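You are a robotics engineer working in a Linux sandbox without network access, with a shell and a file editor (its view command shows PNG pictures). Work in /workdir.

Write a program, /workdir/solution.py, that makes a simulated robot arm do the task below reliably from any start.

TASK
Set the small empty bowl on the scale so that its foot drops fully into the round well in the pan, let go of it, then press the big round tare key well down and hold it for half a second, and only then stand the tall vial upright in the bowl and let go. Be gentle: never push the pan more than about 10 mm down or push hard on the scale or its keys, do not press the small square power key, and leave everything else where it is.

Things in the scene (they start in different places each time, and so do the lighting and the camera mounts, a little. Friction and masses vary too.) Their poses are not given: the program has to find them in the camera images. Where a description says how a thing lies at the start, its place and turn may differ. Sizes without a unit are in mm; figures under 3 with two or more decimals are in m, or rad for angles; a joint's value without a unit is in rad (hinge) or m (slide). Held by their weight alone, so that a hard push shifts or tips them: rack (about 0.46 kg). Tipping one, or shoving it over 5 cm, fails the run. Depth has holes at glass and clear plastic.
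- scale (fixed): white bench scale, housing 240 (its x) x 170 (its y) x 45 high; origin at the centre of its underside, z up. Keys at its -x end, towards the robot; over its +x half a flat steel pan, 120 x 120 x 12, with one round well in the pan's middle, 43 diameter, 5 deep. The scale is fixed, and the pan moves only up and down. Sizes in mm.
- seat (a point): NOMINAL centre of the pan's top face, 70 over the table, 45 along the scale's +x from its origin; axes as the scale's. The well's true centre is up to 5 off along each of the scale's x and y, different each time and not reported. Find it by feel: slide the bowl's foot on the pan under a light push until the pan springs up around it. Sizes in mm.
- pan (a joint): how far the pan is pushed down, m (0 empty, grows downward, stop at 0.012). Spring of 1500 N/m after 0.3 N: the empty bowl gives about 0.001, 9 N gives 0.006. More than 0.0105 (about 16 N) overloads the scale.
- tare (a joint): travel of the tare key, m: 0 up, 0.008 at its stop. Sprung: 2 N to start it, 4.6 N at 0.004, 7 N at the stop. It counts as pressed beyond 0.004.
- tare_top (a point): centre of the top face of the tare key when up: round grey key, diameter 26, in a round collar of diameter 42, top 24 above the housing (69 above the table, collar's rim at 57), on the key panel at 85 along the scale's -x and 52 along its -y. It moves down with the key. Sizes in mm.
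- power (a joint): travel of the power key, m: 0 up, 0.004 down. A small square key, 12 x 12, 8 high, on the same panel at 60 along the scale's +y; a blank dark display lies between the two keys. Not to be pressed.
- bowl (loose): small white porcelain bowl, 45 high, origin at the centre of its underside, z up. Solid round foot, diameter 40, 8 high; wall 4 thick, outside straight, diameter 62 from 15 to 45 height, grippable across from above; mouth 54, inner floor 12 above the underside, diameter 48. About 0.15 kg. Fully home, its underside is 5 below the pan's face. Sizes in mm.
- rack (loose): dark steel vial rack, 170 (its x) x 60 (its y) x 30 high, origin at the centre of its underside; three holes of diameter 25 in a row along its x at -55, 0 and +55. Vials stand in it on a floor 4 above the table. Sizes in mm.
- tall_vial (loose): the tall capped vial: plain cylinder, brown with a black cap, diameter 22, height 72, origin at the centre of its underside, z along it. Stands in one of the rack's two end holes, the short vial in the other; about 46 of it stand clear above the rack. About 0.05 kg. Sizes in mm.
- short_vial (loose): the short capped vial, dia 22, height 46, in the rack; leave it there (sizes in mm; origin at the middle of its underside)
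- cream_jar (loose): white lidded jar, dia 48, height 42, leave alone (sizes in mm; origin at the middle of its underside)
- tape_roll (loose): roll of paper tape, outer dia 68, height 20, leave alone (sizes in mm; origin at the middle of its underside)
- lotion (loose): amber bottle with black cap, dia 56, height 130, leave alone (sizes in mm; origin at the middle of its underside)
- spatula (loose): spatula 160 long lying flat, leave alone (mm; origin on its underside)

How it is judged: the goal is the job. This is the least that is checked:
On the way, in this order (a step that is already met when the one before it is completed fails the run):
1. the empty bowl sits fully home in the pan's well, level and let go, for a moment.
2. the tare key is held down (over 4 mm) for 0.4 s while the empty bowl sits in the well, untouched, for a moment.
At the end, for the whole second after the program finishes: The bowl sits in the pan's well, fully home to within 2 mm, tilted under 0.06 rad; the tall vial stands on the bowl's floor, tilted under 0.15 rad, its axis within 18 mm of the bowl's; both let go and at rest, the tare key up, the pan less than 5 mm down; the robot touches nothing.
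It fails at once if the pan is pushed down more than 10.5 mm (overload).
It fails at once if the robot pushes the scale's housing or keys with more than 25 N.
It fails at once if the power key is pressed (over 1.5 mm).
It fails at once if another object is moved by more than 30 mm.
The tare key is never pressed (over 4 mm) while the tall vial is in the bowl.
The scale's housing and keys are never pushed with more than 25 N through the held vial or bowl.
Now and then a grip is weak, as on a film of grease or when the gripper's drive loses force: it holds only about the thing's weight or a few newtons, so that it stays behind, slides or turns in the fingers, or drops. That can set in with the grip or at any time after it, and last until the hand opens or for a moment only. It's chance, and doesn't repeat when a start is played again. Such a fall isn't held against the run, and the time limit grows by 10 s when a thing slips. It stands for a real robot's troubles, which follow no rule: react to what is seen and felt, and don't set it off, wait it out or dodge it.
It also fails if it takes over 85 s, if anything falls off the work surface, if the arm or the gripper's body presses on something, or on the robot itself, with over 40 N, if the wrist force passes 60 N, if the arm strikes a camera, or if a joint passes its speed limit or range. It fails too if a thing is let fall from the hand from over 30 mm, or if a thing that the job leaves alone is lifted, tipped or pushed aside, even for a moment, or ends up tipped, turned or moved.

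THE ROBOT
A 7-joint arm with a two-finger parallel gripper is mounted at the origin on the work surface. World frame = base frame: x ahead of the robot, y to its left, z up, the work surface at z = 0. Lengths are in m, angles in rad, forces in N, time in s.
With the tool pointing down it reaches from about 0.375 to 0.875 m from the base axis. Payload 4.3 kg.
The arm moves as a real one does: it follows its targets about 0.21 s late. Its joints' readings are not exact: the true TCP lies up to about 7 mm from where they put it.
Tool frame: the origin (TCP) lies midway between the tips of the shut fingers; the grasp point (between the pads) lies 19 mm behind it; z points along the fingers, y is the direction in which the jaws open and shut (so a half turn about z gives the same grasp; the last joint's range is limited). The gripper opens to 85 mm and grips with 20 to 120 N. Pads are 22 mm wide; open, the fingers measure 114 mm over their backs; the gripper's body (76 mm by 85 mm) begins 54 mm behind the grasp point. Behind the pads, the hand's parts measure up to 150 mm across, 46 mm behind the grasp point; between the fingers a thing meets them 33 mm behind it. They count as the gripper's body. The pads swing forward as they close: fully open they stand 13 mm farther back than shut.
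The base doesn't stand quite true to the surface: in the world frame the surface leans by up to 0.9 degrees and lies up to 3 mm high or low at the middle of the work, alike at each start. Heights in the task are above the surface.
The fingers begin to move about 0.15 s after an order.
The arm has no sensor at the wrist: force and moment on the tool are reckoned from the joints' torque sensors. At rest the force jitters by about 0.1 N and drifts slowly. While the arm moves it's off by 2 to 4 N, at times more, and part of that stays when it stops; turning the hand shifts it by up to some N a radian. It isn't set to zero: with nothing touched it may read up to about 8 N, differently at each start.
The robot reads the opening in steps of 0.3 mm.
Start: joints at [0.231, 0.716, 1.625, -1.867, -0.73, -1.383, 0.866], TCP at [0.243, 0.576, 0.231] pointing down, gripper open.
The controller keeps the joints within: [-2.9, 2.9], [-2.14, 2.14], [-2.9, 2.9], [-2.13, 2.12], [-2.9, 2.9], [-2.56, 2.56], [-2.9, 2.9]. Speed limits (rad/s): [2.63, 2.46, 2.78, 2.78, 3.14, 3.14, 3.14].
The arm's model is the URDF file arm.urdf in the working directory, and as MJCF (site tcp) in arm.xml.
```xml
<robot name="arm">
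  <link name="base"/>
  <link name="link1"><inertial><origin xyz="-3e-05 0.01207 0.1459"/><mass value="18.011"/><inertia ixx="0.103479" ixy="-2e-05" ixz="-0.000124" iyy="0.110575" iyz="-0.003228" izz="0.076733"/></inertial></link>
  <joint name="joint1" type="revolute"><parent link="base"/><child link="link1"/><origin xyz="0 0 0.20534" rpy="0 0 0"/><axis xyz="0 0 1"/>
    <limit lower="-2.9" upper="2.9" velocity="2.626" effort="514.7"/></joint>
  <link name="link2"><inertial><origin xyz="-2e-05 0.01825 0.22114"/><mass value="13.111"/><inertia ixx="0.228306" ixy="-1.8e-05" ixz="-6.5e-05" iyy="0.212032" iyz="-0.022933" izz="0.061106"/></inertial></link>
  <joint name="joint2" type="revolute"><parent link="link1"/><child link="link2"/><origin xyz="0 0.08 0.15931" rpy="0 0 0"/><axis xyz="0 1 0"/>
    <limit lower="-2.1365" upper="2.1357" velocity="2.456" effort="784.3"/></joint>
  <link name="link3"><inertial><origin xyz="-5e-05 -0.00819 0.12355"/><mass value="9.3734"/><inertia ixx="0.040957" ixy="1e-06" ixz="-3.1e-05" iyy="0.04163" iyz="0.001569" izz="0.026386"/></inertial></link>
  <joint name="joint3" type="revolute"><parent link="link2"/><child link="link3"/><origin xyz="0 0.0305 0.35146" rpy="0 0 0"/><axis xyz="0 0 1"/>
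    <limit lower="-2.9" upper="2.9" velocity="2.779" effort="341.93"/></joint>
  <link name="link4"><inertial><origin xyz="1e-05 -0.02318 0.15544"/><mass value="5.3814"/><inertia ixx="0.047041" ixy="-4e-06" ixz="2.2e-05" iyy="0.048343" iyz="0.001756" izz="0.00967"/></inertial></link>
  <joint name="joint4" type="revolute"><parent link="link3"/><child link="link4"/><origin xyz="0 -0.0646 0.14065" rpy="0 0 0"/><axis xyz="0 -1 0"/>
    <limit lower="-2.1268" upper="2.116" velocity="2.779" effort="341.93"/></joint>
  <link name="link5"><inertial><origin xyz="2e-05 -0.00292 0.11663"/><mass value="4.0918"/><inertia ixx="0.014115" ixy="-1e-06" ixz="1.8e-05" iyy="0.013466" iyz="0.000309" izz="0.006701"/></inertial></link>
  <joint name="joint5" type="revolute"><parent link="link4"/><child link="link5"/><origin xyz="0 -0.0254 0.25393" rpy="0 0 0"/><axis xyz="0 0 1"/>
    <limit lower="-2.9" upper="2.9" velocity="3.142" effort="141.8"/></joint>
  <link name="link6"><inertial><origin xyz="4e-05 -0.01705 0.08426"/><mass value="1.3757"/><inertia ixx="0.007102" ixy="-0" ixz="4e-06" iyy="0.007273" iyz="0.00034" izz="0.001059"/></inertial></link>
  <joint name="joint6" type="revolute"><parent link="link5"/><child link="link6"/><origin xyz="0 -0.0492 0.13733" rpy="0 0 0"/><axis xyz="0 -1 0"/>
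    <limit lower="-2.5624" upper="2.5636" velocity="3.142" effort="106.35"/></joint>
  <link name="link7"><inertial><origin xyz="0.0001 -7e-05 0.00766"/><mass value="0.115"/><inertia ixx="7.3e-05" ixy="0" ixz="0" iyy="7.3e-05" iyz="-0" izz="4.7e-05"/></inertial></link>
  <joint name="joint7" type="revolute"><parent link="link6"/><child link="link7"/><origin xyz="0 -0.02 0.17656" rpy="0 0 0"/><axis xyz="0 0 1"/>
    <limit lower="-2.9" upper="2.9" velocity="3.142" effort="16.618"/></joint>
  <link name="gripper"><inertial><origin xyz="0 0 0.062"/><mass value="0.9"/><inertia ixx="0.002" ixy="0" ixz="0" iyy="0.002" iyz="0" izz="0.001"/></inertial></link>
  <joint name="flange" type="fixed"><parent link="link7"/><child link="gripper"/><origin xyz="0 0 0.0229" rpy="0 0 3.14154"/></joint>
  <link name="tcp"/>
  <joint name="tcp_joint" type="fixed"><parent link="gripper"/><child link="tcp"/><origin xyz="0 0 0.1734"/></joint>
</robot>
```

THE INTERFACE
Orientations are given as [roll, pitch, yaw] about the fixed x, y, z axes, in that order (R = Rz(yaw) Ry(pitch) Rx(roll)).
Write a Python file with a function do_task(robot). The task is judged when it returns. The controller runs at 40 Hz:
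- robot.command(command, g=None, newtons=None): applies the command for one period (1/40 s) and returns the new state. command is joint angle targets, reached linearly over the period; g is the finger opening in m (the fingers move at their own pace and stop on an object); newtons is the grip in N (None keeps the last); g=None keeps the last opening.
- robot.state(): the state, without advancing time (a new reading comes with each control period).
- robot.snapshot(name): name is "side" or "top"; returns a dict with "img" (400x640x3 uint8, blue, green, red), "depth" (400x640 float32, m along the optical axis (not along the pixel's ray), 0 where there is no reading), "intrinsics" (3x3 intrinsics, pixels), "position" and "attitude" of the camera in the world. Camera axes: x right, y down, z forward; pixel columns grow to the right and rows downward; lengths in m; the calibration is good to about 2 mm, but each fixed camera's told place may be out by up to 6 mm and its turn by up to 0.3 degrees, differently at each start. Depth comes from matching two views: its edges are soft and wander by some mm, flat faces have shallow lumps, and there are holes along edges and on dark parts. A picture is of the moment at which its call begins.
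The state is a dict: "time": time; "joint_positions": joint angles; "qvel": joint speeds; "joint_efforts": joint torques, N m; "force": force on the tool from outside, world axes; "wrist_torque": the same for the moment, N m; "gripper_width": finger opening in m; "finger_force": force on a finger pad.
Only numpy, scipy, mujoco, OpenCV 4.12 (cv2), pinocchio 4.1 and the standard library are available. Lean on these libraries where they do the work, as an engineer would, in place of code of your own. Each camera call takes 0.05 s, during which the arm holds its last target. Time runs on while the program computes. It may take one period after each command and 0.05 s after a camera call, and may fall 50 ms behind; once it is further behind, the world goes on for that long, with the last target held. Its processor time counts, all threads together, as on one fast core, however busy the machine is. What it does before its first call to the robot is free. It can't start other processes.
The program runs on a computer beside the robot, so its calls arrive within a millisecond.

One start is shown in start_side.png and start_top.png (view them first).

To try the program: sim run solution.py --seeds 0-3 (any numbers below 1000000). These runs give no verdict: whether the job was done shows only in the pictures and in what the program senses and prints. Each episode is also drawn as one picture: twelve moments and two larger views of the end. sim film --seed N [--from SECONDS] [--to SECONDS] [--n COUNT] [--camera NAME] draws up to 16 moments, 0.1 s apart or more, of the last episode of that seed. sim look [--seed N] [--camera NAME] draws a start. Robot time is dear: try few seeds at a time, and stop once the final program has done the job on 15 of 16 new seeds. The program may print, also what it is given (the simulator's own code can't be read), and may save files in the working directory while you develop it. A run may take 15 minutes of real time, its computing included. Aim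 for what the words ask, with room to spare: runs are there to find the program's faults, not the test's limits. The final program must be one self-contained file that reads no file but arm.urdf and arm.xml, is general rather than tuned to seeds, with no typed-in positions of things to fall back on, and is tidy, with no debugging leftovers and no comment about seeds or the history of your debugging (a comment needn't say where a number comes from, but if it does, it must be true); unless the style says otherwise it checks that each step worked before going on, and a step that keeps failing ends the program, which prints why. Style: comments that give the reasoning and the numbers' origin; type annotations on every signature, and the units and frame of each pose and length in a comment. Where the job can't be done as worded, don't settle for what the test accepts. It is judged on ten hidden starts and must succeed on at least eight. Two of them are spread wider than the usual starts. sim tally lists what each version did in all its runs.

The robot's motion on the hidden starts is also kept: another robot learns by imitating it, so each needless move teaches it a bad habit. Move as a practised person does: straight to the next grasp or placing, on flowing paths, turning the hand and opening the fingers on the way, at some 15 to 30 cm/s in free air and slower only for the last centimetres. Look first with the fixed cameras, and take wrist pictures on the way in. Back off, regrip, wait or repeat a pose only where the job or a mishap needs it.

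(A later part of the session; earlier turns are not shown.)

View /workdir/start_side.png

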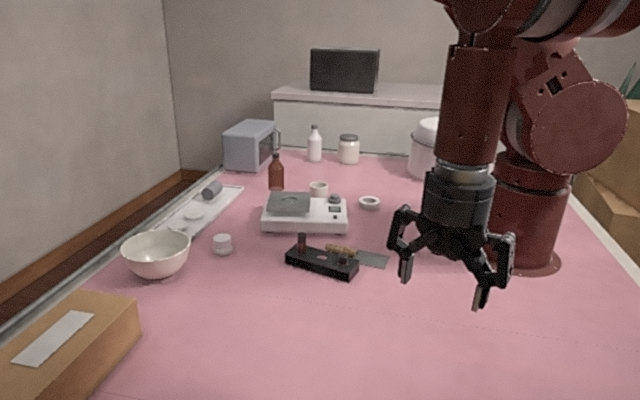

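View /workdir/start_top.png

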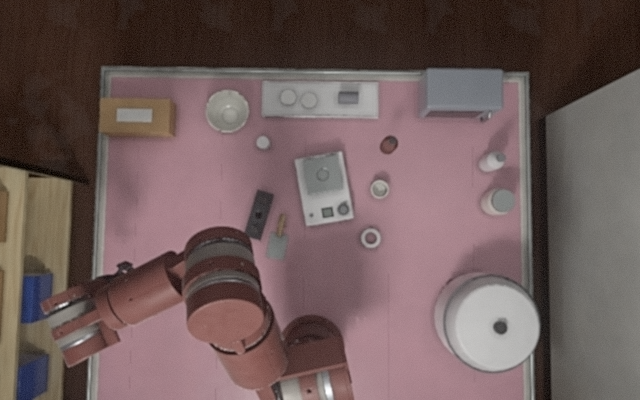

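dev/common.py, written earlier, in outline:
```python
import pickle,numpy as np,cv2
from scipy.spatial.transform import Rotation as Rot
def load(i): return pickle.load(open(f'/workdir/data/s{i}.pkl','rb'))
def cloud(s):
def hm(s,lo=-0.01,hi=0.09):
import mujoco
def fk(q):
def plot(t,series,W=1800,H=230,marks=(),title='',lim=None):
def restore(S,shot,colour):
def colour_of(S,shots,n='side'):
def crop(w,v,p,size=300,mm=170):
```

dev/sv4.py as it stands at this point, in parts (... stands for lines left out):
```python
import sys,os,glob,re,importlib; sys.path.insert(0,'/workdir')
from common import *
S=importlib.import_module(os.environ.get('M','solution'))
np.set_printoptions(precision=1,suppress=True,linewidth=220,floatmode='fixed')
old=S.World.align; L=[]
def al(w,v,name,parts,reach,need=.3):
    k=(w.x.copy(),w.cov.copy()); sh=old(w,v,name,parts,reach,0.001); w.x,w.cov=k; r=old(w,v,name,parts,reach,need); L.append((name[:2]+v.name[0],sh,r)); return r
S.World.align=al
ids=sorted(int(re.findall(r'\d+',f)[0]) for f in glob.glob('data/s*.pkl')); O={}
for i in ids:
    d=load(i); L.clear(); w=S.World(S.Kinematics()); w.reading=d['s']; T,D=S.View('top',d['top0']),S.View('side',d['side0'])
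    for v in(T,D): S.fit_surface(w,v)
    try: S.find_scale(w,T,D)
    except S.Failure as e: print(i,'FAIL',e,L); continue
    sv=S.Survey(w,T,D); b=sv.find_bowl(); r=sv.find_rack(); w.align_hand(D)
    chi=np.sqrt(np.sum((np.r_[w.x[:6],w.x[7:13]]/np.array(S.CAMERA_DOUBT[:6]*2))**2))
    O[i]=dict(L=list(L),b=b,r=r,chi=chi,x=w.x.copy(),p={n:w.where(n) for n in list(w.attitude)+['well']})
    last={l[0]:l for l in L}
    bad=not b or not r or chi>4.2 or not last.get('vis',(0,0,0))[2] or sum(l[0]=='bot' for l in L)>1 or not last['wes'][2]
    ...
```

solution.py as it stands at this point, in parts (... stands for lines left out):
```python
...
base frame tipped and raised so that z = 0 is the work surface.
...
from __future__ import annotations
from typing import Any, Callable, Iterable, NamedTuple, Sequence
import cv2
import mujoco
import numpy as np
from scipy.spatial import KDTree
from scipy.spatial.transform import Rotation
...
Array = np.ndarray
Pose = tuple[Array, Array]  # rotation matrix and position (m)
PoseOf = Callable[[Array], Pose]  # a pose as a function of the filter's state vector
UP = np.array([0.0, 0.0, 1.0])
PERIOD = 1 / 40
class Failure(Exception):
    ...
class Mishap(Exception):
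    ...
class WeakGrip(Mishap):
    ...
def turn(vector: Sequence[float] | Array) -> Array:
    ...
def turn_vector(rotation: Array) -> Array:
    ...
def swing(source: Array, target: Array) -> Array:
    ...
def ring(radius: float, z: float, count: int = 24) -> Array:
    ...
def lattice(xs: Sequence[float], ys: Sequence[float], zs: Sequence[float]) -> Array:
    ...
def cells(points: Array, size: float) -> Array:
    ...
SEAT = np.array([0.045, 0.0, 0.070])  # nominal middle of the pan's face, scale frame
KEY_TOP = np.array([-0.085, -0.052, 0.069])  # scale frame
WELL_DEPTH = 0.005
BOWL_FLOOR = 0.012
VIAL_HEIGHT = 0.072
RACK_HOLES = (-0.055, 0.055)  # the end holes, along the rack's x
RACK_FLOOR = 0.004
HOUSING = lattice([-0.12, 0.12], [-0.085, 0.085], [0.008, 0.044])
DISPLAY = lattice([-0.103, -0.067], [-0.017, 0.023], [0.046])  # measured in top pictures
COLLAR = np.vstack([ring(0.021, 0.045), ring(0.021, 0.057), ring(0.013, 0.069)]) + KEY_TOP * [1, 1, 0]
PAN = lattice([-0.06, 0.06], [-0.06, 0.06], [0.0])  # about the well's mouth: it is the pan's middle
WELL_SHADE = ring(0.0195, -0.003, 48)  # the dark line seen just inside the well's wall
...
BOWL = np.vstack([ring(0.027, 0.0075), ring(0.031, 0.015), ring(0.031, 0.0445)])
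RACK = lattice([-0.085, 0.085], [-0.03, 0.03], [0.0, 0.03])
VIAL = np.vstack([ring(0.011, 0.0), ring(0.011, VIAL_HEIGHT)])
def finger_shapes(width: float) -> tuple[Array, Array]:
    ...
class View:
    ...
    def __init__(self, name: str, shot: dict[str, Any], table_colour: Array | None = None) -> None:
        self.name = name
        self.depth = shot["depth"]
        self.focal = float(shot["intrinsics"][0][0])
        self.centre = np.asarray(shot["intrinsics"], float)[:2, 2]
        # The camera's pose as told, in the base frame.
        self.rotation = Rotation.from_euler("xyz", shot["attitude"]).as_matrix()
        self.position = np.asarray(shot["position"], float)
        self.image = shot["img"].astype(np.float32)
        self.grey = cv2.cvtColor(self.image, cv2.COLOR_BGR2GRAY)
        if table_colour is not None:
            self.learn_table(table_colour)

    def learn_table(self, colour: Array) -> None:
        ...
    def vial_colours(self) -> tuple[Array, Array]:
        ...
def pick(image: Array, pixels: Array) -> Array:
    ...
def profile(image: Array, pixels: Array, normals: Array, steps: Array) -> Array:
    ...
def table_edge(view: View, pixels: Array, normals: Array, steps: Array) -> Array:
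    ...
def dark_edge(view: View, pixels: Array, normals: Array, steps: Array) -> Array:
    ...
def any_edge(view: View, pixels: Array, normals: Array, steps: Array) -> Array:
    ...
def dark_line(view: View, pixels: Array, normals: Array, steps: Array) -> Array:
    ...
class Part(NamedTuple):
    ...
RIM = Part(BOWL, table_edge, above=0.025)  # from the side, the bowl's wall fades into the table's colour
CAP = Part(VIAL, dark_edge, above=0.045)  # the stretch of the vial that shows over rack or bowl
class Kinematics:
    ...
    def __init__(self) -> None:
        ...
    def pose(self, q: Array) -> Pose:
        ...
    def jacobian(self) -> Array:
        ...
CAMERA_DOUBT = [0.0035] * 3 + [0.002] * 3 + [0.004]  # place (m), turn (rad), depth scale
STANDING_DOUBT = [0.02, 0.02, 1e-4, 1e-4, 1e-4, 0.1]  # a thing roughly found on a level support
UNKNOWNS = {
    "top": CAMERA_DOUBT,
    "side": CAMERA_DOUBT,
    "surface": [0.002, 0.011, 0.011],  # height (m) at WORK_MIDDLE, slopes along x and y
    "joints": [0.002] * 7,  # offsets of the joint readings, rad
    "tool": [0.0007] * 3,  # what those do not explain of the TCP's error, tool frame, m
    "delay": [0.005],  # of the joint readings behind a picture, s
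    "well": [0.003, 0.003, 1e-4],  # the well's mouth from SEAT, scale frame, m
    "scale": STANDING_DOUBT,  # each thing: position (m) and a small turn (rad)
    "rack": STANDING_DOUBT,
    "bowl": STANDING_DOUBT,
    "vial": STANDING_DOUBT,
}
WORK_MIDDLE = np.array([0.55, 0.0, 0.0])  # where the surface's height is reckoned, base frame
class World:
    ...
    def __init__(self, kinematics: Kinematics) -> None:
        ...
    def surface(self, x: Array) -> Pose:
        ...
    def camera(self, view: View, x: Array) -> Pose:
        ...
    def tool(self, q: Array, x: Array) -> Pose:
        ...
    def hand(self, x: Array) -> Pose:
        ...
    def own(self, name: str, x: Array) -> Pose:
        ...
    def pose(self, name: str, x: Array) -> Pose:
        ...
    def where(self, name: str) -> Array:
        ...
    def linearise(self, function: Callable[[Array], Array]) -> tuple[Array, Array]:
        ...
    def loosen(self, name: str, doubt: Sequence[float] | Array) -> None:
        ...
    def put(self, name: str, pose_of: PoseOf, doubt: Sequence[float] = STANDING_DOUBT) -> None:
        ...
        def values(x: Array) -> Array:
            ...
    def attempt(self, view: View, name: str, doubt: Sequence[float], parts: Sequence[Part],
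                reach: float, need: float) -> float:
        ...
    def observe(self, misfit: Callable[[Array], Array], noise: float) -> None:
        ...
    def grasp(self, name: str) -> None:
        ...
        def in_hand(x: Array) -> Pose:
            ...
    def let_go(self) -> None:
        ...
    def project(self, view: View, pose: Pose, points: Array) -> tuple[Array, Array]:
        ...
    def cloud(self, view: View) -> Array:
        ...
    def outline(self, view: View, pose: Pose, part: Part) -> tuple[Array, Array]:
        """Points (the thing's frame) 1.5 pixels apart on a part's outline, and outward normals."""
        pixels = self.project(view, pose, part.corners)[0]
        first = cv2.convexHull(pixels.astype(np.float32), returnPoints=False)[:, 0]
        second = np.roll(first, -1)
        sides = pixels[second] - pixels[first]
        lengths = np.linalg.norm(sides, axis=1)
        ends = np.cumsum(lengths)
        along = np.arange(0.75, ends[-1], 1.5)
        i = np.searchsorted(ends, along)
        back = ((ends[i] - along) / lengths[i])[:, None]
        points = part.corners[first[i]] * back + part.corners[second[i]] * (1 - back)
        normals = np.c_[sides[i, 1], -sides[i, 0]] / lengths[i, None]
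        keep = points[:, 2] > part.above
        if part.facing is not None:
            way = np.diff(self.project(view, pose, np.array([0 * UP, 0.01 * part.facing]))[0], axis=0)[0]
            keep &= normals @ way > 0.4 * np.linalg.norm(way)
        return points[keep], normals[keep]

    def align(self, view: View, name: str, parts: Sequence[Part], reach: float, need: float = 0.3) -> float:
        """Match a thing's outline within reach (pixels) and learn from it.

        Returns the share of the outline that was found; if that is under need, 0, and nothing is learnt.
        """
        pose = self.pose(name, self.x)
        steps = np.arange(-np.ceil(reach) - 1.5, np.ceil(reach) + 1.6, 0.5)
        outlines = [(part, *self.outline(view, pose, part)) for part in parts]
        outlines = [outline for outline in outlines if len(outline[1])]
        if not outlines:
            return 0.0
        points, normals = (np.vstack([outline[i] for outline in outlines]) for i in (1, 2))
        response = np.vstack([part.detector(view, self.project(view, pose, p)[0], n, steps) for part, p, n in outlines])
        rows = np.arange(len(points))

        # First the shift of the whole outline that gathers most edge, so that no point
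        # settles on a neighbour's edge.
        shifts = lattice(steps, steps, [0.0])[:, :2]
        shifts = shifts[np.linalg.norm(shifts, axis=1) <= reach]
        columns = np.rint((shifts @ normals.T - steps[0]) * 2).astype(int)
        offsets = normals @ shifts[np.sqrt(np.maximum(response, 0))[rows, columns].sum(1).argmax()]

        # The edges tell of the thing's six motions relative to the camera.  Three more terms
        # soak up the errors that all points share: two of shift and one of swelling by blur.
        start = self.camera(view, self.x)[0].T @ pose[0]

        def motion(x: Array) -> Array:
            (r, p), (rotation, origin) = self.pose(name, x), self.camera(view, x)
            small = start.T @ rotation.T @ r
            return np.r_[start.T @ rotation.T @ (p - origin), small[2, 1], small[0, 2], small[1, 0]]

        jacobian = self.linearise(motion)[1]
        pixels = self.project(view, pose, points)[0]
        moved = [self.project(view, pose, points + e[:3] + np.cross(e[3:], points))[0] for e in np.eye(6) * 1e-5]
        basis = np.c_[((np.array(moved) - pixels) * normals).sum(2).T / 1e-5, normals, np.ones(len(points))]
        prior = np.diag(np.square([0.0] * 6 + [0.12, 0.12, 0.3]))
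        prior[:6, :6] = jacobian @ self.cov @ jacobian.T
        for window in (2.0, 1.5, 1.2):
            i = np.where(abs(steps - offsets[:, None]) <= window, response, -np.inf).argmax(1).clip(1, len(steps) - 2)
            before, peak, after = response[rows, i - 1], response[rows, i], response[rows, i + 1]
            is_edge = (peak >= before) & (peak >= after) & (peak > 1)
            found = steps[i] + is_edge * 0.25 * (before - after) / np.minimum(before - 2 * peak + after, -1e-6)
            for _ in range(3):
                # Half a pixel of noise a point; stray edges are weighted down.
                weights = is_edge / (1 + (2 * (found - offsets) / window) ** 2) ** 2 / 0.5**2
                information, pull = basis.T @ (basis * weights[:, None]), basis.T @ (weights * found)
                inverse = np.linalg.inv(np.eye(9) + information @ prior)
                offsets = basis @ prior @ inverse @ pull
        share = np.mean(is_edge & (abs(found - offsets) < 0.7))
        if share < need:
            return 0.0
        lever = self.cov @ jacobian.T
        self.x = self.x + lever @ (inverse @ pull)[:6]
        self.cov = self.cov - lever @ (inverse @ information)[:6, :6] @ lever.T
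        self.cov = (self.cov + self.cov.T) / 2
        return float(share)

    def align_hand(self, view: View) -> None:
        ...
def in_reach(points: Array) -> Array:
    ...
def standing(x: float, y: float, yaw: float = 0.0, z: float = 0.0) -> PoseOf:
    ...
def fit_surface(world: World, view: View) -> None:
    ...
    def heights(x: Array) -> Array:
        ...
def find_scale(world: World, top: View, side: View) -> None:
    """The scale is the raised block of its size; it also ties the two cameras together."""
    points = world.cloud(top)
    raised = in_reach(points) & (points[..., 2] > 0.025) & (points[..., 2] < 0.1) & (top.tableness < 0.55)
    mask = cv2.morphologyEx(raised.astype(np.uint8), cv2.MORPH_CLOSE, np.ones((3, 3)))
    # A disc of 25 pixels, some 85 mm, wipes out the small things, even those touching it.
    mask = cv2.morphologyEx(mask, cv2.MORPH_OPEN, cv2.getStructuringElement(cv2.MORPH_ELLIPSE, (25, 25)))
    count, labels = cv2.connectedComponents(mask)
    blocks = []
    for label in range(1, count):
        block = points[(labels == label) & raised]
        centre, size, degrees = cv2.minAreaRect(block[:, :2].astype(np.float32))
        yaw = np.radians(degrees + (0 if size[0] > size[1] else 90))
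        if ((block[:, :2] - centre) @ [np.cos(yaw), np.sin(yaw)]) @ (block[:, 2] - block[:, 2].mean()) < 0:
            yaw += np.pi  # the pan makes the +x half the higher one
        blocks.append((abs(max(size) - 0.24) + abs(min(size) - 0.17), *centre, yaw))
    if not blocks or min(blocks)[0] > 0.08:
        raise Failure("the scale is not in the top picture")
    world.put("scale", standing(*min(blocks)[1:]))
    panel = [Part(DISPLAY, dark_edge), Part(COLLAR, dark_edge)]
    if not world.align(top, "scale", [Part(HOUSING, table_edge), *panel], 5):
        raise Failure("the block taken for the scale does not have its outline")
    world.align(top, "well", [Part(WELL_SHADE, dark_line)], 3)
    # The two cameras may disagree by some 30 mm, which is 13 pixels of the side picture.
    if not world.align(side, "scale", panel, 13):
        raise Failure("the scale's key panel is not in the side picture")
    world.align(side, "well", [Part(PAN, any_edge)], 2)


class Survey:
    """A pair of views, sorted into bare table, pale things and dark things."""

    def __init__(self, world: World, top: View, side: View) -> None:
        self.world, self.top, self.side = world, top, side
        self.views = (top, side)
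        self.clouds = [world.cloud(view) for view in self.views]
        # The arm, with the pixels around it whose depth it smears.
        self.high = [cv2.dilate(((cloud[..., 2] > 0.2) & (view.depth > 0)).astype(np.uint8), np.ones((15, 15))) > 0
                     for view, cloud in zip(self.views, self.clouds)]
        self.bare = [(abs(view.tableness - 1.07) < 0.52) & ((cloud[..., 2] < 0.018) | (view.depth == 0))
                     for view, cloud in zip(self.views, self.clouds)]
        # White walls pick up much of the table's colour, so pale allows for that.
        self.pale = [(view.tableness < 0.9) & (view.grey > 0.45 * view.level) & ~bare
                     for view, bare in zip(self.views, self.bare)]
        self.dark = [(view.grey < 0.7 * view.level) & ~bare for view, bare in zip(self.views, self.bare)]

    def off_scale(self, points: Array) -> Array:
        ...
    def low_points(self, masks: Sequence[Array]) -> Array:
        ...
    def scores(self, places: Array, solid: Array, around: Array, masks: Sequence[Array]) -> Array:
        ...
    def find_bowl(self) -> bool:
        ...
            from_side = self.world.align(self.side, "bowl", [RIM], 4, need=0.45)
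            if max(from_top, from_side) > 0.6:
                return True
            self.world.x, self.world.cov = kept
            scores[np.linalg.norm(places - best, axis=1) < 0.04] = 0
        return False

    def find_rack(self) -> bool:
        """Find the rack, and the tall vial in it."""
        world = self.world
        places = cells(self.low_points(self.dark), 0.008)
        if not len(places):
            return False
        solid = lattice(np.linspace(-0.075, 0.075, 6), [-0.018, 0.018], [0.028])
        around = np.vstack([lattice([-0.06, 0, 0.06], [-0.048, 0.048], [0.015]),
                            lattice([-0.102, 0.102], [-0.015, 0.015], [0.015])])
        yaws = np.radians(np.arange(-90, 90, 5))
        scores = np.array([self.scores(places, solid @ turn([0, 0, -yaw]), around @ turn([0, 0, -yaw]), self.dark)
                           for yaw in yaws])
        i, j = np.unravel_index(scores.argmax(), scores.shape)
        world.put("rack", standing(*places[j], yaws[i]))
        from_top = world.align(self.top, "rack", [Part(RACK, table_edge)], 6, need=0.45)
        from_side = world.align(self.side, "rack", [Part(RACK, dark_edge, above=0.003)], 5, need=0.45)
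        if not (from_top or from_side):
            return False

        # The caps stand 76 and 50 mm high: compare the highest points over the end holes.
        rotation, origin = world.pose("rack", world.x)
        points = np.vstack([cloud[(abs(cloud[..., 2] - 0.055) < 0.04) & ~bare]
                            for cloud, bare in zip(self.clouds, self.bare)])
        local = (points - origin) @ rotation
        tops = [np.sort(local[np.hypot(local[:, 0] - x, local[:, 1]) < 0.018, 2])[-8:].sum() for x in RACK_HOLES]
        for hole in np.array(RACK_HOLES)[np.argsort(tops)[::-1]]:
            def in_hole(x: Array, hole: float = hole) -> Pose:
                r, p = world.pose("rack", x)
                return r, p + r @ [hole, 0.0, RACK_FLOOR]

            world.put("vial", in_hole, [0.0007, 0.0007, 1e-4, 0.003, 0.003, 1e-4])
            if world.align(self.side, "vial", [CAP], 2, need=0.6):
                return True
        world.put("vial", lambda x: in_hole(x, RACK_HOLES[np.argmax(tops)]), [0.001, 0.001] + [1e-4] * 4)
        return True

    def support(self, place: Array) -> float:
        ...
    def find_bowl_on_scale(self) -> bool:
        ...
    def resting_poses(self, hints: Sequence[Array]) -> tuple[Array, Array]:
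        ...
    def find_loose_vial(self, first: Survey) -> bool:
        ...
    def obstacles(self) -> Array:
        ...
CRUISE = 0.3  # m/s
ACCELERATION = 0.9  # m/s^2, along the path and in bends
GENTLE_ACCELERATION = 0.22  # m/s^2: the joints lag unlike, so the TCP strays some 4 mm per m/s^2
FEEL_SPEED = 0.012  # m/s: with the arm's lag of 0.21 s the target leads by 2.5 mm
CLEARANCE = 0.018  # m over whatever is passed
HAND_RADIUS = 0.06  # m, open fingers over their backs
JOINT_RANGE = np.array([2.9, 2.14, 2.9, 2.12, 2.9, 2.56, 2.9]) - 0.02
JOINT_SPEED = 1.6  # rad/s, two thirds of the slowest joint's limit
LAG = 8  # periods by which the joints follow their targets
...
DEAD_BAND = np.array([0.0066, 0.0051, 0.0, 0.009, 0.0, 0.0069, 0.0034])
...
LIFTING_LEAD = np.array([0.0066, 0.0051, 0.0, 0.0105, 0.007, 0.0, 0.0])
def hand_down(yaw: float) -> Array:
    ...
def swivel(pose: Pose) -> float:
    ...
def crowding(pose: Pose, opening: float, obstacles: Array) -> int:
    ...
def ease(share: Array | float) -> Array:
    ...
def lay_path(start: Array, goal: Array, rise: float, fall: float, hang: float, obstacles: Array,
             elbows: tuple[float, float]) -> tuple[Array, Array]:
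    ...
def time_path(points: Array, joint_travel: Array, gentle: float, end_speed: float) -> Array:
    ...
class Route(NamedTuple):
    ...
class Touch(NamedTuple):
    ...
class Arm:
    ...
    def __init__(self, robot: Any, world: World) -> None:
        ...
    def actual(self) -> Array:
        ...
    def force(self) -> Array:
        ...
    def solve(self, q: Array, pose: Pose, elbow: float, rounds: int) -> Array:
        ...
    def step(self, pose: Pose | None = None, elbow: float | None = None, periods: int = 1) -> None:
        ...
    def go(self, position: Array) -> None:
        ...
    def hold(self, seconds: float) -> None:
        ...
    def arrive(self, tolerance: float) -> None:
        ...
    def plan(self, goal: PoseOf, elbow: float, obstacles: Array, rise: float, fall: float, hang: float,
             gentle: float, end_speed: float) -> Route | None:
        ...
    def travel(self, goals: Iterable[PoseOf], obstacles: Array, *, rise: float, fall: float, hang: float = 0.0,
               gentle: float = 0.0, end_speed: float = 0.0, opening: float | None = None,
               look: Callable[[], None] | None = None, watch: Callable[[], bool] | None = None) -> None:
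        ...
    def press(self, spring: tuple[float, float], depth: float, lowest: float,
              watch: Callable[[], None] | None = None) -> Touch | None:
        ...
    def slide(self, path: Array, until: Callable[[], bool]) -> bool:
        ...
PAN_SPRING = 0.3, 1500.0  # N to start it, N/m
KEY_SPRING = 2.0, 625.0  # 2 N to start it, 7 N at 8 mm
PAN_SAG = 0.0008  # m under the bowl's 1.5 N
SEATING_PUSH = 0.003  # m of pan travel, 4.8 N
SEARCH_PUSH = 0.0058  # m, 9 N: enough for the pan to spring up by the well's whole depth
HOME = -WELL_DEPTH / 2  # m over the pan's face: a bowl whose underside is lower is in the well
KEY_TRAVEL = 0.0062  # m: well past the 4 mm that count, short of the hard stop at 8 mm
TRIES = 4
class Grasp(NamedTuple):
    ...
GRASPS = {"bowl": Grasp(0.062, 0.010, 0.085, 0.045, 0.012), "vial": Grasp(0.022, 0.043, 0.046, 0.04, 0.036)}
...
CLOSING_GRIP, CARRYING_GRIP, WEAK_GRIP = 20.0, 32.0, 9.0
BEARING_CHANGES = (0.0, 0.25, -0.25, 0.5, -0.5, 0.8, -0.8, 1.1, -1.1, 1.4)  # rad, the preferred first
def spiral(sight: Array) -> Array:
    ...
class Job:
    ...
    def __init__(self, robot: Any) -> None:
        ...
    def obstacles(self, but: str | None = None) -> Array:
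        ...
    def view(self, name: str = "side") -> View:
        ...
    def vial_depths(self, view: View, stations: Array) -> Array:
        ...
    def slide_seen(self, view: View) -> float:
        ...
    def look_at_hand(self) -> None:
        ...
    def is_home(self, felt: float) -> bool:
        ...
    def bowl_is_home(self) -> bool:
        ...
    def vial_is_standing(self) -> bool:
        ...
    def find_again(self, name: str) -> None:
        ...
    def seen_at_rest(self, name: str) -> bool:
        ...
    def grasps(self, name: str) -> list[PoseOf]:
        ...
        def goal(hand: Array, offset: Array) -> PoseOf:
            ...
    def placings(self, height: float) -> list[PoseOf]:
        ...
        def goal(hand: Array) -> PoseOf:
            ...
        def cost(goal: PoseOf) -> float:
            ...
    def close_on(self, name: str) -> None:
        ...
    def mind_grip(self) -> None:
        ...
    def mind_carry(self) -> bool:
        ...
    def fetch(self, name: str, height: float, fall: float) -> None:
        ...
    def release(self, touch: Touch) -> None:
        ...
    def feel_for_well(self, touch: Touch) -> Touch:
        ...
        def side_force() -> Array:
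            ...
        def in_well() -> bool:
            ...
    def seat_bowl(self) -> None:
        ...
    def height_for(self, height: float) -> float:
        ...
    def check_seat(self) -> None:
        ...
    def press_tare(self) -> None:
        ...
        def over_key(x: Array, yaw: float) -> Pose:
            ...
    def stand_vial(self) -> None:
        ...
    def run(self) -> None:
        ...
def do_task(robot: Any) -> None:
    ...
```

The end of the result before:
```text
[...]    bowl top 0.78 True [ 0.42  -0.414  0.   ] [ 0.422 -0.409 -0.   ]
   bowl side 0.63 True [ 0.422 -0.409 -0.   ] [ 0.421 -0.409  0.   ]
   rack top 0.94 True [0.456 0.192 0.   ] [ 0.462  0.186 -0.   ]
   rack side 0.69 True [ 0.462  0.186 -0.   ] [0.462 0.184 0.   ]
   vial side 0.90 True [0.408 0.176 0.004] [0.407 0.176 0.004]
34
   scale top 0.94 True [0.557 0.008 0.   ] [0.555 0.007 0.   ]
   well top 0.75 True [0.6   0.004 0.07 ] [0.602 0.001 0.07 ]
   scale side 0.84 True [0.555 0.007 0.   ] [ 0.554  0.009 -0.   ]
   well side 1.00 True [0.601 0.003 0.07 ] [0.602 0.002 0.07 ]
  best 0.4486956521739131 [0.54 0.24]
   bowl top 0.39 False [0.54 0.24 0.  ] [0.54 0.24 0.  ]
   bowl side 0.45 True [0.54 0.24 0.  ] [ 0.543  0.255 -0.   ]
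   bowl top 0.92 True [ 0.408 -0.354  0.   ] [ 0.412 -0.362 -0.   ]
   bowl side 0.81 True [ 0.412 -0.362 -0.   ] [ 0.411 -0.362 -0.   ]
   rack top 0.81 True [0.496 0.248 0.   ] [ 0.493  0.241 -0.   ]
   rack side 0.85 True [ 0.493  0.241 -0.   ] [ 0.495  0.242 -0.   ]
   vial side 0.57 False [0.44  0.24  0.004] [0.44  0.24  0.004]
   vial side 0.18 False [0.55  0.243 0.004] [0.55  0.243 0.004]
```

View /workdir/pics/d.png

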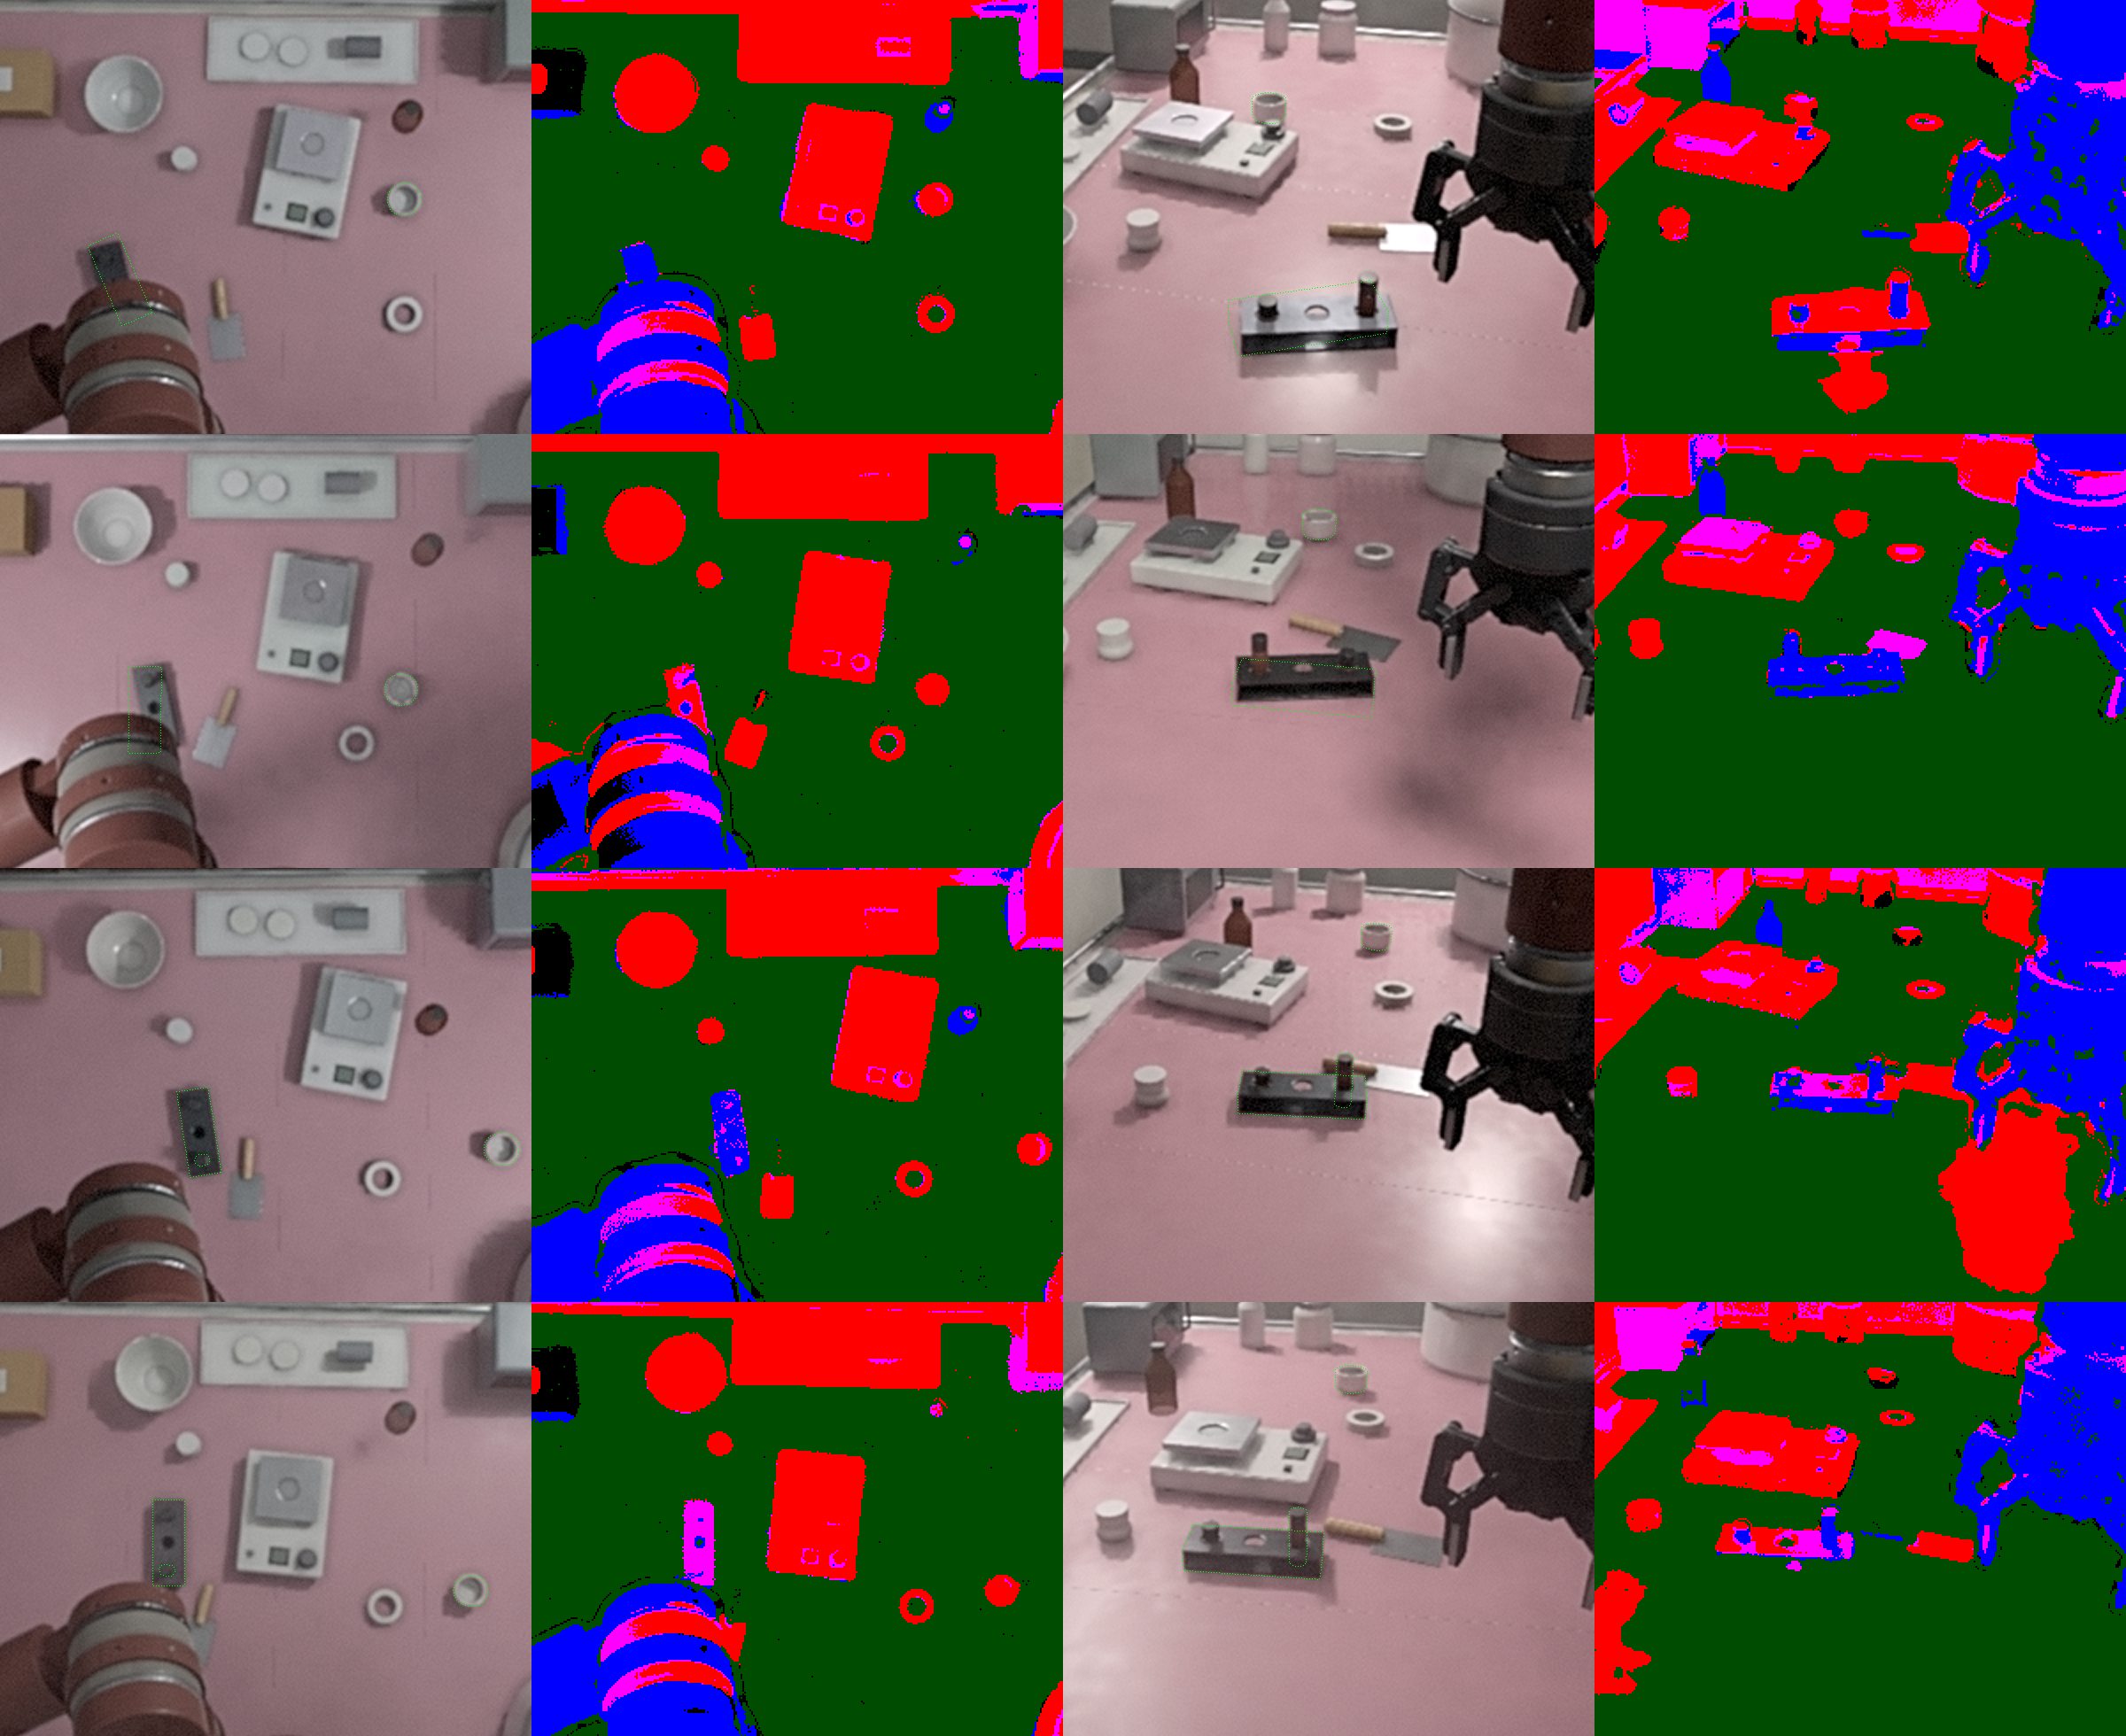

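```bash
cd /workdir && python - <<'E'
s=open('solution.py').read()
def rep(a,b):
    global s
    assert s.count(a)==1,(s.count(a),a)
    s=s.replace(a,b)
rep('''        self.depth = shot["depth"]
''','''        self.depth = shot["depth"]
        # The least depth around each pixel: it bridges the holes on the arm's dark parts.
        self.nearest = cv2.erode(np.where(self.depth > 0, self.depth, np.float32(9)), np.ones((7, 7)))
''')
rep('''        """Points (the thing's frame) 1.5 pixels apart on a part's outline, and outward normals."""''',
'''        """Points (the thing's frame) 1.5 pixels apart on a part's outline, and outward normals.

        Stretches that lie behind something are left out, and all of it if little remains.
        """''')
rep('''        return points[keep], normals[keep]
''','''        pixels, depths = self.project(view, pose, points)
        shown = keep & (pick(view.nearest, pixels) > depths - 0.12)
        shown &= shown.sum() > 0.4 * keep.sum()
        return points[shown], normals[shown]
''')
rep('''    if not world.align(side, "scale", panel, 13):
        raise Failure("the scale's key panel is not in the side picture")
''','''    # All the scale's edges together find the shift; the sharp ones alone then measure it.
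    rough = [Part(corners, any_edge) for corners in (HOUSING, DISPLAY, PAN + SEAT + world.x[world.at["well"]])]
    doubt = world.cov.copy()
    if not world.align(side, "scale", [*rough, Part(COLLAR, dark_edge)], 13):
        raise Failure("the scale is not in the side picture")
    world.cov = doubt
    world.align(side, "scale", panel, 2)
''')
rep('''        self.dark = [(view.grey < 0.7 * view.level) & ~bare for view, bare in zip(self.views, self.bare)]
''','')
rep("sorted into bare table, pale things and dark things.","sorted into bare table, pale things and the rest.")
a=s.index('    def find_rack'); b=s.index('        # The caps stand 76')
s=s[:a]+'''    def find_rack(self) -> bool:
        """Find the rack by its shape: its steel may look black or, in a glare, white."""
        world, things = self.world, [~bare for bare in self.bare]
        places = cells(self.low_points(things), 0.008)
        places = places[np.linalg.norm(places - world.where("bowl")[:2], axis=1) > 0.05]
        # Only where something low stands with table on two opposite sides is it worth trying every turn.
        slim = [self.scores(places, ring(0.016, 0.028, 6), ring(0.052, 0.015, 12), things)]
        places = places[np.argsort(-slim[0])[:500]]
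        solid = lattice(np.linspace(-0.075, 0.075, 6), [-0.018, 0.018], [0.028])
        around = np.vstack([lattice([-0.06, 0, 0.06], [-0.048, 0.048], [0.015]),
                            lattice([-0.102, 0.102], [-0.015, 0.015], [0.015])])
        yaws = np.radians(np.arange(-90, 90, 5))
        scores = np.array([self.scores(places, solid @ turn([0, 0, -yaw]), around @ turn([0, 0, -yaw]), things)
                           for yaw in yaws])
        for _ in range(8 if len(places) else 0):
            i, j = np.unravel_index(scores.argmax(), scores.shape)
            kept = world.x.copy(), world.cov.copy()
            world.put("rack", standing(*places[j], yaws[i]))
            from_top = world.align(self.top, "rack", [Part(RACK, table_edge)], 6, need=0.6)
            from_side = world.align(self.side, "rack", [Part(RACK, dark_edge, above=0.003)], 5, need=0.55)
            # The hand comes down only on a vial that was seen, or whose rack both cameras agree on.
            if (from_top or from_side) and (self.find_vial_in_rack() or min(from_top, from_side) > 0.7):
                return True
            world.x, world.cov = kept
            scores[np.ix_(abs(yaws - yaws[i]) < 0.1, np.linalg.norm(places - places[j], axis=1) < 0.013)] = -1
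        return False

    def find_vial_in_rack(self) -> bool:
        """Put the tall vial into its hole; returns whether the side camera sees its cap there."""
        world = self.world
'''+s[b:]
rep('''[0.001, 0.001] + [1e-4] * 4)
        return True
''','''[0.001, 0.001] + [1e-4] * 4)
        return False
''')
open('solution.py','w').write(s)
E
sed -i 's/^    sv=S.Survey(w,T,D); b=sv.find_bowl(); r=sv.find_rack()/    sv=S.Survey(w,T,D); b=sv.find_bowl(); t0=time.time(); r=sv.find_rack(); TT.append(time.time()-t0)/; s/^ids=/import time; TT=[]\nids=/' dev/sv4.py
sed -i "s/or not last\['wes'\]\[2\]/or not last['wes'][2] or sum(l[0]=='rat' for l in L)>1/" dev/sv4.py
cat >> dev/sv4.py <<'E'
print('rack time',np.percentile(TT,[50,100])*1000)
P=pickle.load(open('data/survey_v4.out','rb'))
for n in ('bowl','well','vial'):
    D={i:(O[i]['p'][n]-O[i]['p']['well']*(n!='well')-P[i]['p'][n]+P[i]['p']['well']*(n!='well'))*1000 for i in O if i in P and n in O[i]['p'] and n in P[i]['p']}
    A=np.array(list(D.values())); print(n,np.median(A,0),np.percentile(abs(A),90,axis=0),{i:d for i,d in D.items() if abs(d).max()>2.5})
E
OMP_NUM_THREADS=1 python dev/sv4.py
```

```text
34 True True chi 2.2 sct 0.94 wet 0.75 scs 0.75 scs 0.90 wes 1.00 bot!0.42 bos 0.50 bot 0.92 bos 0.81 rat 0.84 ras 0.85 vis!0.59 vis!0.18 has 0.66
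363 True True chi 2.9 sct 0.90 wet 0.92 scs 0.71 scs 0.75 wes 1.00 bot 0.95 bos 0.78 rat!0.00 ras!0.44 rat 0.92 ras 0.57 vis 1.00 has 0.64
sct [74.0 79.2 86.4 90.0 94.3 97.3]
wet [ 54.2  70.8  75.0  79.2  87.5 100.0]
scs [63.0 72.3 74.2 77.1 89.9 96.6]
wes [55.3 59.8 64.5 67.9 91.4 99.0]
bot [63.2 70.8 72.5 77.3 91.1 97.4]
bos [ 0.0 15.5 31.5 47.9 85.7 95.5]
rat [ 0.0 80.3 84.4 85.6 92.2 96.3]
ras [22.0 60.5 71.3 83.3 87.6 91.3]
vis [ 18.2  66.6  73.3  81.3 100.0 100.0]
has [37.5 49.1 58.4 62.0 71.2 78.0]
chi [1.8 2.6 3.5 3.9 4.0]
rack time [ 86.0 104.4]
bowl [-0.2  0.1 -0.0] [0.8 0.8 0.0] {214: array([611.2, 259.1,   0.1]), 384: array([-1.4,  3.1,  0.0])}
well [ 0.9 -2.7  0.0] [1.9 4.4 0.0] {0: array([ 1.5, -3.8,  0.0]), 1: array([ 1.3, -3.3, -0.0]), 5: array([ 0.8, -3.1,  0.0]), 7: array([ 1.8, -4.0,  0.0]), 9: array([-3.8, -2.4,  0.0]), 10: array([ 1.3, -3.1,  0.0]), 12: array([ 0.7, -5.3,  0.0]), 13: array([ 1.3, -3.7,  0.0]), 14: array([ 1.7, -4.1, -0.0]), 15: array([ 2.7, -5.9, -0.0]), 16: array([ 1.4, -3.5,  0.0]), 17: array([ 1.2, -2.7, -0.0]), 19: array([ 2.0, -4.8, -0.0]), 21: array([ 0.8, -3.8,  0.0]), 23: array([ 1.3, -4.0,  0.0]), 27: array([ 1.5, -3.7,  0.0]), 28: array([ 3.2, -5.3, -0.0]), 29: array([ 2.0, -4.0, -0.0]), 33: array([ 1.3, -3.3, -0.0]), 36: array([ 1.5, -2.9, -0.0]), 39: array([ 1.1, -3.3, -0.0]), 42: array([ 1.7, -3.9, -0.0]), 43: array([ 1.1, -2.8, -0.0]), 45: array([ 0.6, -3.1, -0.0]), 47: array([ 1.4, -3.0, -0.0]), 214: array([  2.3, -21.2,  -0.1]), 215: array([-4.1,  1.1,  0.0]), 300: array([ 1.0, -3.2,  0.0]), 302: array([-3.2, -1.1,  0.0]), 303: array([ 0.6, -2.8,  0.0]), 306: array([ 0.9, -2.8,  0.0]), 307: array([ 1.2, -4.7, -0.0]), 313: array([-0.9,  3.0,  0.1]), 314: array([ 1.4, -2.9,  0.0]), 315: array([ 1.5, -3.4, -0.0]), 316: array([ 1.4, -3.4, -0.0]), 318: array([ 2.1, -4.2, -0.0]), 319: array([ 0.8, -3.2,  0.0]), 323: array([ 1.0, -2.6, -0.0]), 324: array([ 1.1, -2.9,  0.0]), 325: array([ 0.5, -3.3, -0.0]), 327: array([ 1.4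, -3.2,  0.0]), 328: array([ 0.9, -2.5, -0.0]), 329: array([ 1.6, -3.5, -0.0]), 330: array([ 2.1, -5.1, -0.0]), 331: array([ 1.9, -4.0, -0.0]), 335: array([ 0.5, -3.2,  0.0]), 336: array([ 1.0, -6.9,  0.0]), 337: array([ 0.1, -3.1,  0.0]), 340: array([ 0.1, -4.3, -0.0]), 341: array([ 1.3, -2.7,  0.0]), 342: array([ 0.4, -2.6,  0.0]), 344: array([ 1.1, -3.1,  0.0]), 345: array([ 1.2, -2.7,  0.0]), 346: array([ 1.6, -3.3,  0.0]), 349: array([ 2.4, -5.1, -0.0]), 350: array([ 1.6, -3.4, -0.0]), 351: array([ 0.4,  4.4, -0.0]), 353: array([ 0.6, -3.4,  0.0]), 359: array([ 1.4, -3.8,  0.0]), 362: array([ 0.5, -4.1,  0.0]), 363: array([ 1.9, -4.2, -0.0]), 364: array([-1.9, -3.2,  0.0]), 366: array([-0.0, -2.8,  0.0]), 367: array([ 0.5, -4.5,  0.0]), 368: array([ 0.5, -3.0, -0.0]), 370: array([ 1.0, -3.0,  0.0]), 371: array([ 1.4, -4.2, -0.0]), 372: array([ 2.0, -6.1, -0.0]), 373: array([ 2.0, -5.5, -0.0]), 377: array([ 1.0, -4.1,  0.0]), 379: array([ 1.4, -3.4,  0.0]), 383: array([ 1.0, -2.6,  0.0]), 384: array([ 1.9, -5.3, -0.0]), 385: array([ 1.0, -2.9,  0.0]), 388: array([ 0.9, -3.3,  0.0]), 389: array([ 1.2, -3.1,  0.0]), 390: array([-0.4, -3.2, -0.0]), 391: array([ 1.8, -4.9,  0.0]), 393: array([ 1.3, -2.9, -0.0]), 395: array([ 1.3, -2.8,  0.0]), 396: array([ 2.0, -6.3, -0.0]), 397: array([ 1.1, -3.1,  0.0]), 399: array([ 0.9, -3.1, -0.0])}
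vial [-0.4  0.1 -0.0] [0.9 0.9 0.0] {215: array([24.2,  6.0, -0.0])}
```

```bash
cd /workdir && python - <<'E'
s=open('solution.py').read()
def rep(a,b):
    global s
    assert s.count(a)==1,(s.count(a),a)
    s=s.replace(a,b)
rep('''reach: float, need: float = 0.3) -> float:
        """Match a thing's outline within reach (pixels) and learn from it.
''','''reach: float, need: float = 0.3,
              known_shift: Array | None = None) -> float:
        """Match a thing's outline within reach (pixels), or close to a known shift, and learn from it.
''')
rep('''        columns = np.rint(''','''        if known_shift is not None:
            shifts = shifts[np.argsort(np.linalg.norm(shifts - known_shift, axis=1))[:50]]  # within 2 pixels
        columns = np.rint(''')
a=s.index("    doubt = world.cov.copy()\n"); b=s.index('    world.align(side, "well"')
s=s[:a]+'''    kept, before = (world.x.copy(), world.cov.copy()), world.project(side, world.pose("scale", world.x), KEY_TOP)[0]
    found = world.align(side, "scale", [*rough, Part(COLLAR, dark_edge)], 13)
    shift = world.project(side, world.pose("scale", world.x), KEY_TOP)[0] - before
    world.x, world.cov = kept
    if not (found and world.align(side, "scale", panel, 13, known_shift=shift)):
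        raise Failure("the scale is not in the side picture")
'''+s[b:]
rep('''        # Only where something low stands with table on two opposite sides is it worth trying every turn.
        slim = [self.scores(places, ring(0.016, 0.028, 6), ring(0.052, 0.015, 12), things)]
        places = places[np.argsort(-slim[0])[:500]]
''','''        # Trying every turn is worth the time only on narrow things, which have table close by.
        narrow = self.scores(places, ring(0.016, 0.028, 6), ring(0.052, 0.015, 12), things)
        places = places[np.argsort(-narrow)[:400]]
''')
open('solution.py','w').write(s)
E
sed -i 's/def al(w,v,name,parts,reach,need=.3):/def al(w,v,name,parts,reach,need=.3,**kw):/; s/reach,0.001)/reach,0.001,**kw)/; s/reach,need);/reach,need,**kw);/' dev/sv4.py dev/sv3.py
cat > dev/sv5.py <<'E'
import sys,os,glob,re; sys.path.insert(0,'/workdir')
from common import *
import solution as S
np.set_printoptions(precision=2,suppress=True,linewidth=220,floatmode='fixed')
O=pickle.load(open('data/survey_solution.out','rb')); M=[];FA=[]
for i in O:
    d=load(i); w=S.World(S.Kinematics()); w.reading=d['s']; T,D=S.View('top',d['top0']),S.View('side',d['side0'])
    for v in(T,D): S.fit_surface(w,v)
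    S.find_scale(w,T,D); sv=S.Survey(w,T,D); k=(w.x.copy(),w.cov.copy()); sc=sv.scores; keep=[]
    def spy(p,*a): r=sc(p,*a); keep.append((p,r.copy())); return r
    sv.scores=spy; sv.find_bowl(); b=w.where('bowl'); p,r=keep[0]; near=np.linalg.norm(p-b[:2],axis=1)<.04; M.append((r[near].max(),i,*b[:2])); r[near]=0
    while r.max()>.1:
        q=p[r.argmax()]; w.x,w.cov=k[0].copy(),k[1].copy(); w.put('bowl',S.standing(*q)); a=w.align(T,'bowl',[S.Part(S.BOWL,S.table_edge)],4,.45); c=w.align(D,'bowl',[S.RIM],4,.45)
        if max(a,c)>.5: FA.append((r.max(),a,c,i,*q,M[-1][0]))
        r[np.linalg.norm(p-q,axis=1)<.04]=0
print(np.array(sorted(M)[:8])); print(len(FA)); print(np.array(sorted(FA,reverse=True)[:25]))
E
OMP_NUM_THREADS=1 python dev/sv4.py; OMP_NUM_THREADS=1 python dev/sv5.py
```

```text
34 True True chi 2.3 sct 0.94 wet 0.75 scs 0.75 scs 0.84 wes 1.00 bot!0.39 bos 0.45 bot 0.92 bos 0.81 rat 0.85 ras 0.85 vis!0.57 vis!0.18 has 0.67
343 True True chi 3.3 sct 0.94 wet 0.79 scs 0.66 scs 0.56 wes 0.74 bot!0.38 bos!0.00 bot!0.23 bos!0.00 bot 0.78 bos 0.63 rat 0.94 ras 0.69 vis 0.90 has 0.65
sct [74.0 79.2 86.4 90.0 94.3 97.3]
wet [ 54.2  70.8  75.0  79.2  87.5 100.0]
scs [47.3 52.8 56.2 61.0 79.8 92.4]
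wes [53.5 62.0 65.2 67.9 91.4 98.9]
bot [61.5 68.2 72.5 79.1 91.2 97.5]
bos [ 0.0 11.1 33.7 46.9 82.1 95.5]
rat [ 0.0 77.7 83.5 84.6 91.9 95.5]
ras [18.1 63.0 73.1 82.9 87.9 91.3]
vis [ 18.2  66.6  72.1  84.2 100.0 100.0]
has [37.5 40.5 45.2 53.8 69.6 76.8]
chi [1.7 2.3 3.0 3.4 3.7]
rack time [64.8 78.0]
bowl [0.0 0.0 0.0] [0.1 0.1 0.0] {214: array([611.4, 258.7,   0.1])}
well [0.0 0.0 0.0] [0.4 0.4 0.0] {214: array([  0.7, -17.8,  -0.1]), 215: array([-4.6,  2.4,  0.0]), 313: array([-1.5,  5.3,  0.1]), 336: array([-0.3, -2.8,  0.0]), 351: array([-0.8,  3.3, -0.0]), 363: array([-0.4,  5.2, -0.0])}
vial [0.0 0.0 0.0] [0.2 0.4 0.0] {215: array([24.6,  6.3, -0.0])}
[[  0.36 343.00   0.42  -0.41]
 [  0.40  34.00   0.41  -0.36]
 [  0.49 330.00   0.41  -0.30]
 [  0.51 307.00   0.61   0.17]
 [  0.51 322.00   0.57  -0.39]
 [  0.51  39.00   0.43  -0.27]
 [  0.52  25.00   0.49  -0.35]
 [  0.52 384.00   0.38   0.40]]
95
[[  0.32   0.00   0.52 391.00   0.34   0.17   0.71]
 [  0.31   0.00   0.71 339.00   0.50   0.32   0.73]
 [  0.30   0.00   0.55 214.00   0.49  -0.24   0.58]
 [  0.29   0.00   0.55 379.00   0.37  -0.28   0.60]
 [  0.29   0.00   0.58 333.00   0.49  -0.38   0.63]
 [  0.28   0.00   0.55 325.00   0.36  -0.23   0.60]
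 [  0.28   0.56   0.00  42.00   0.46   0.34   0.59]
 [  0.28   0.00   0.60  33.00   0.47  -0.37   0.71]
 [  0.27   0.00   0.62 307.00   0.57  -0.26   0.51]
 [  0.26   0.00   0.59 379.00   0.43  -0.28   0.60]
 [  0.26   0.00   0.56   2.00   0.47   0.37   0.65]
 [  0.26   0.00   0.56 317.00   0.52   0.29   0.71]
 [  0.25   0.00   0.55  12.00   0.47  -0.23   0.62]
 [  0.24   0.00   0.59  19.00   0.38  -0.27   0.63]
 [  0.24   0.00   0.55  20.00   0.84  -0.15   0.71]
 [  0.23   0.00   0.57 373.00   0.53  -0.26   0.57]
 [  0.23   0.00   0.57 394.00   0.46  -0.30   0.56]
 [  0.23   0.00   0.64 319.00   0.51  -0.21   0.71]
 [  0.22   1.00   0.00 325.00   0.34  -0.13   0.60]
 [  0.22   0.51   0.00  20.00   0.44   0.31   0.71]
 [  0.22   0.00   0.57 385.00   0.83  -0.16   0.73]
 [  0.22   0.00   0.57 348.00   0.83  -0.16   0.69]
 [  0.21   0.00   0.57  16.00   0.43  -0.35   0.63]
 [  0.21   0.00   0.53  13.00   0.46  -0.41   0.71]
 [  0.21   0.00   0.62 328.00   0.45  -0.29   0.68]]
```

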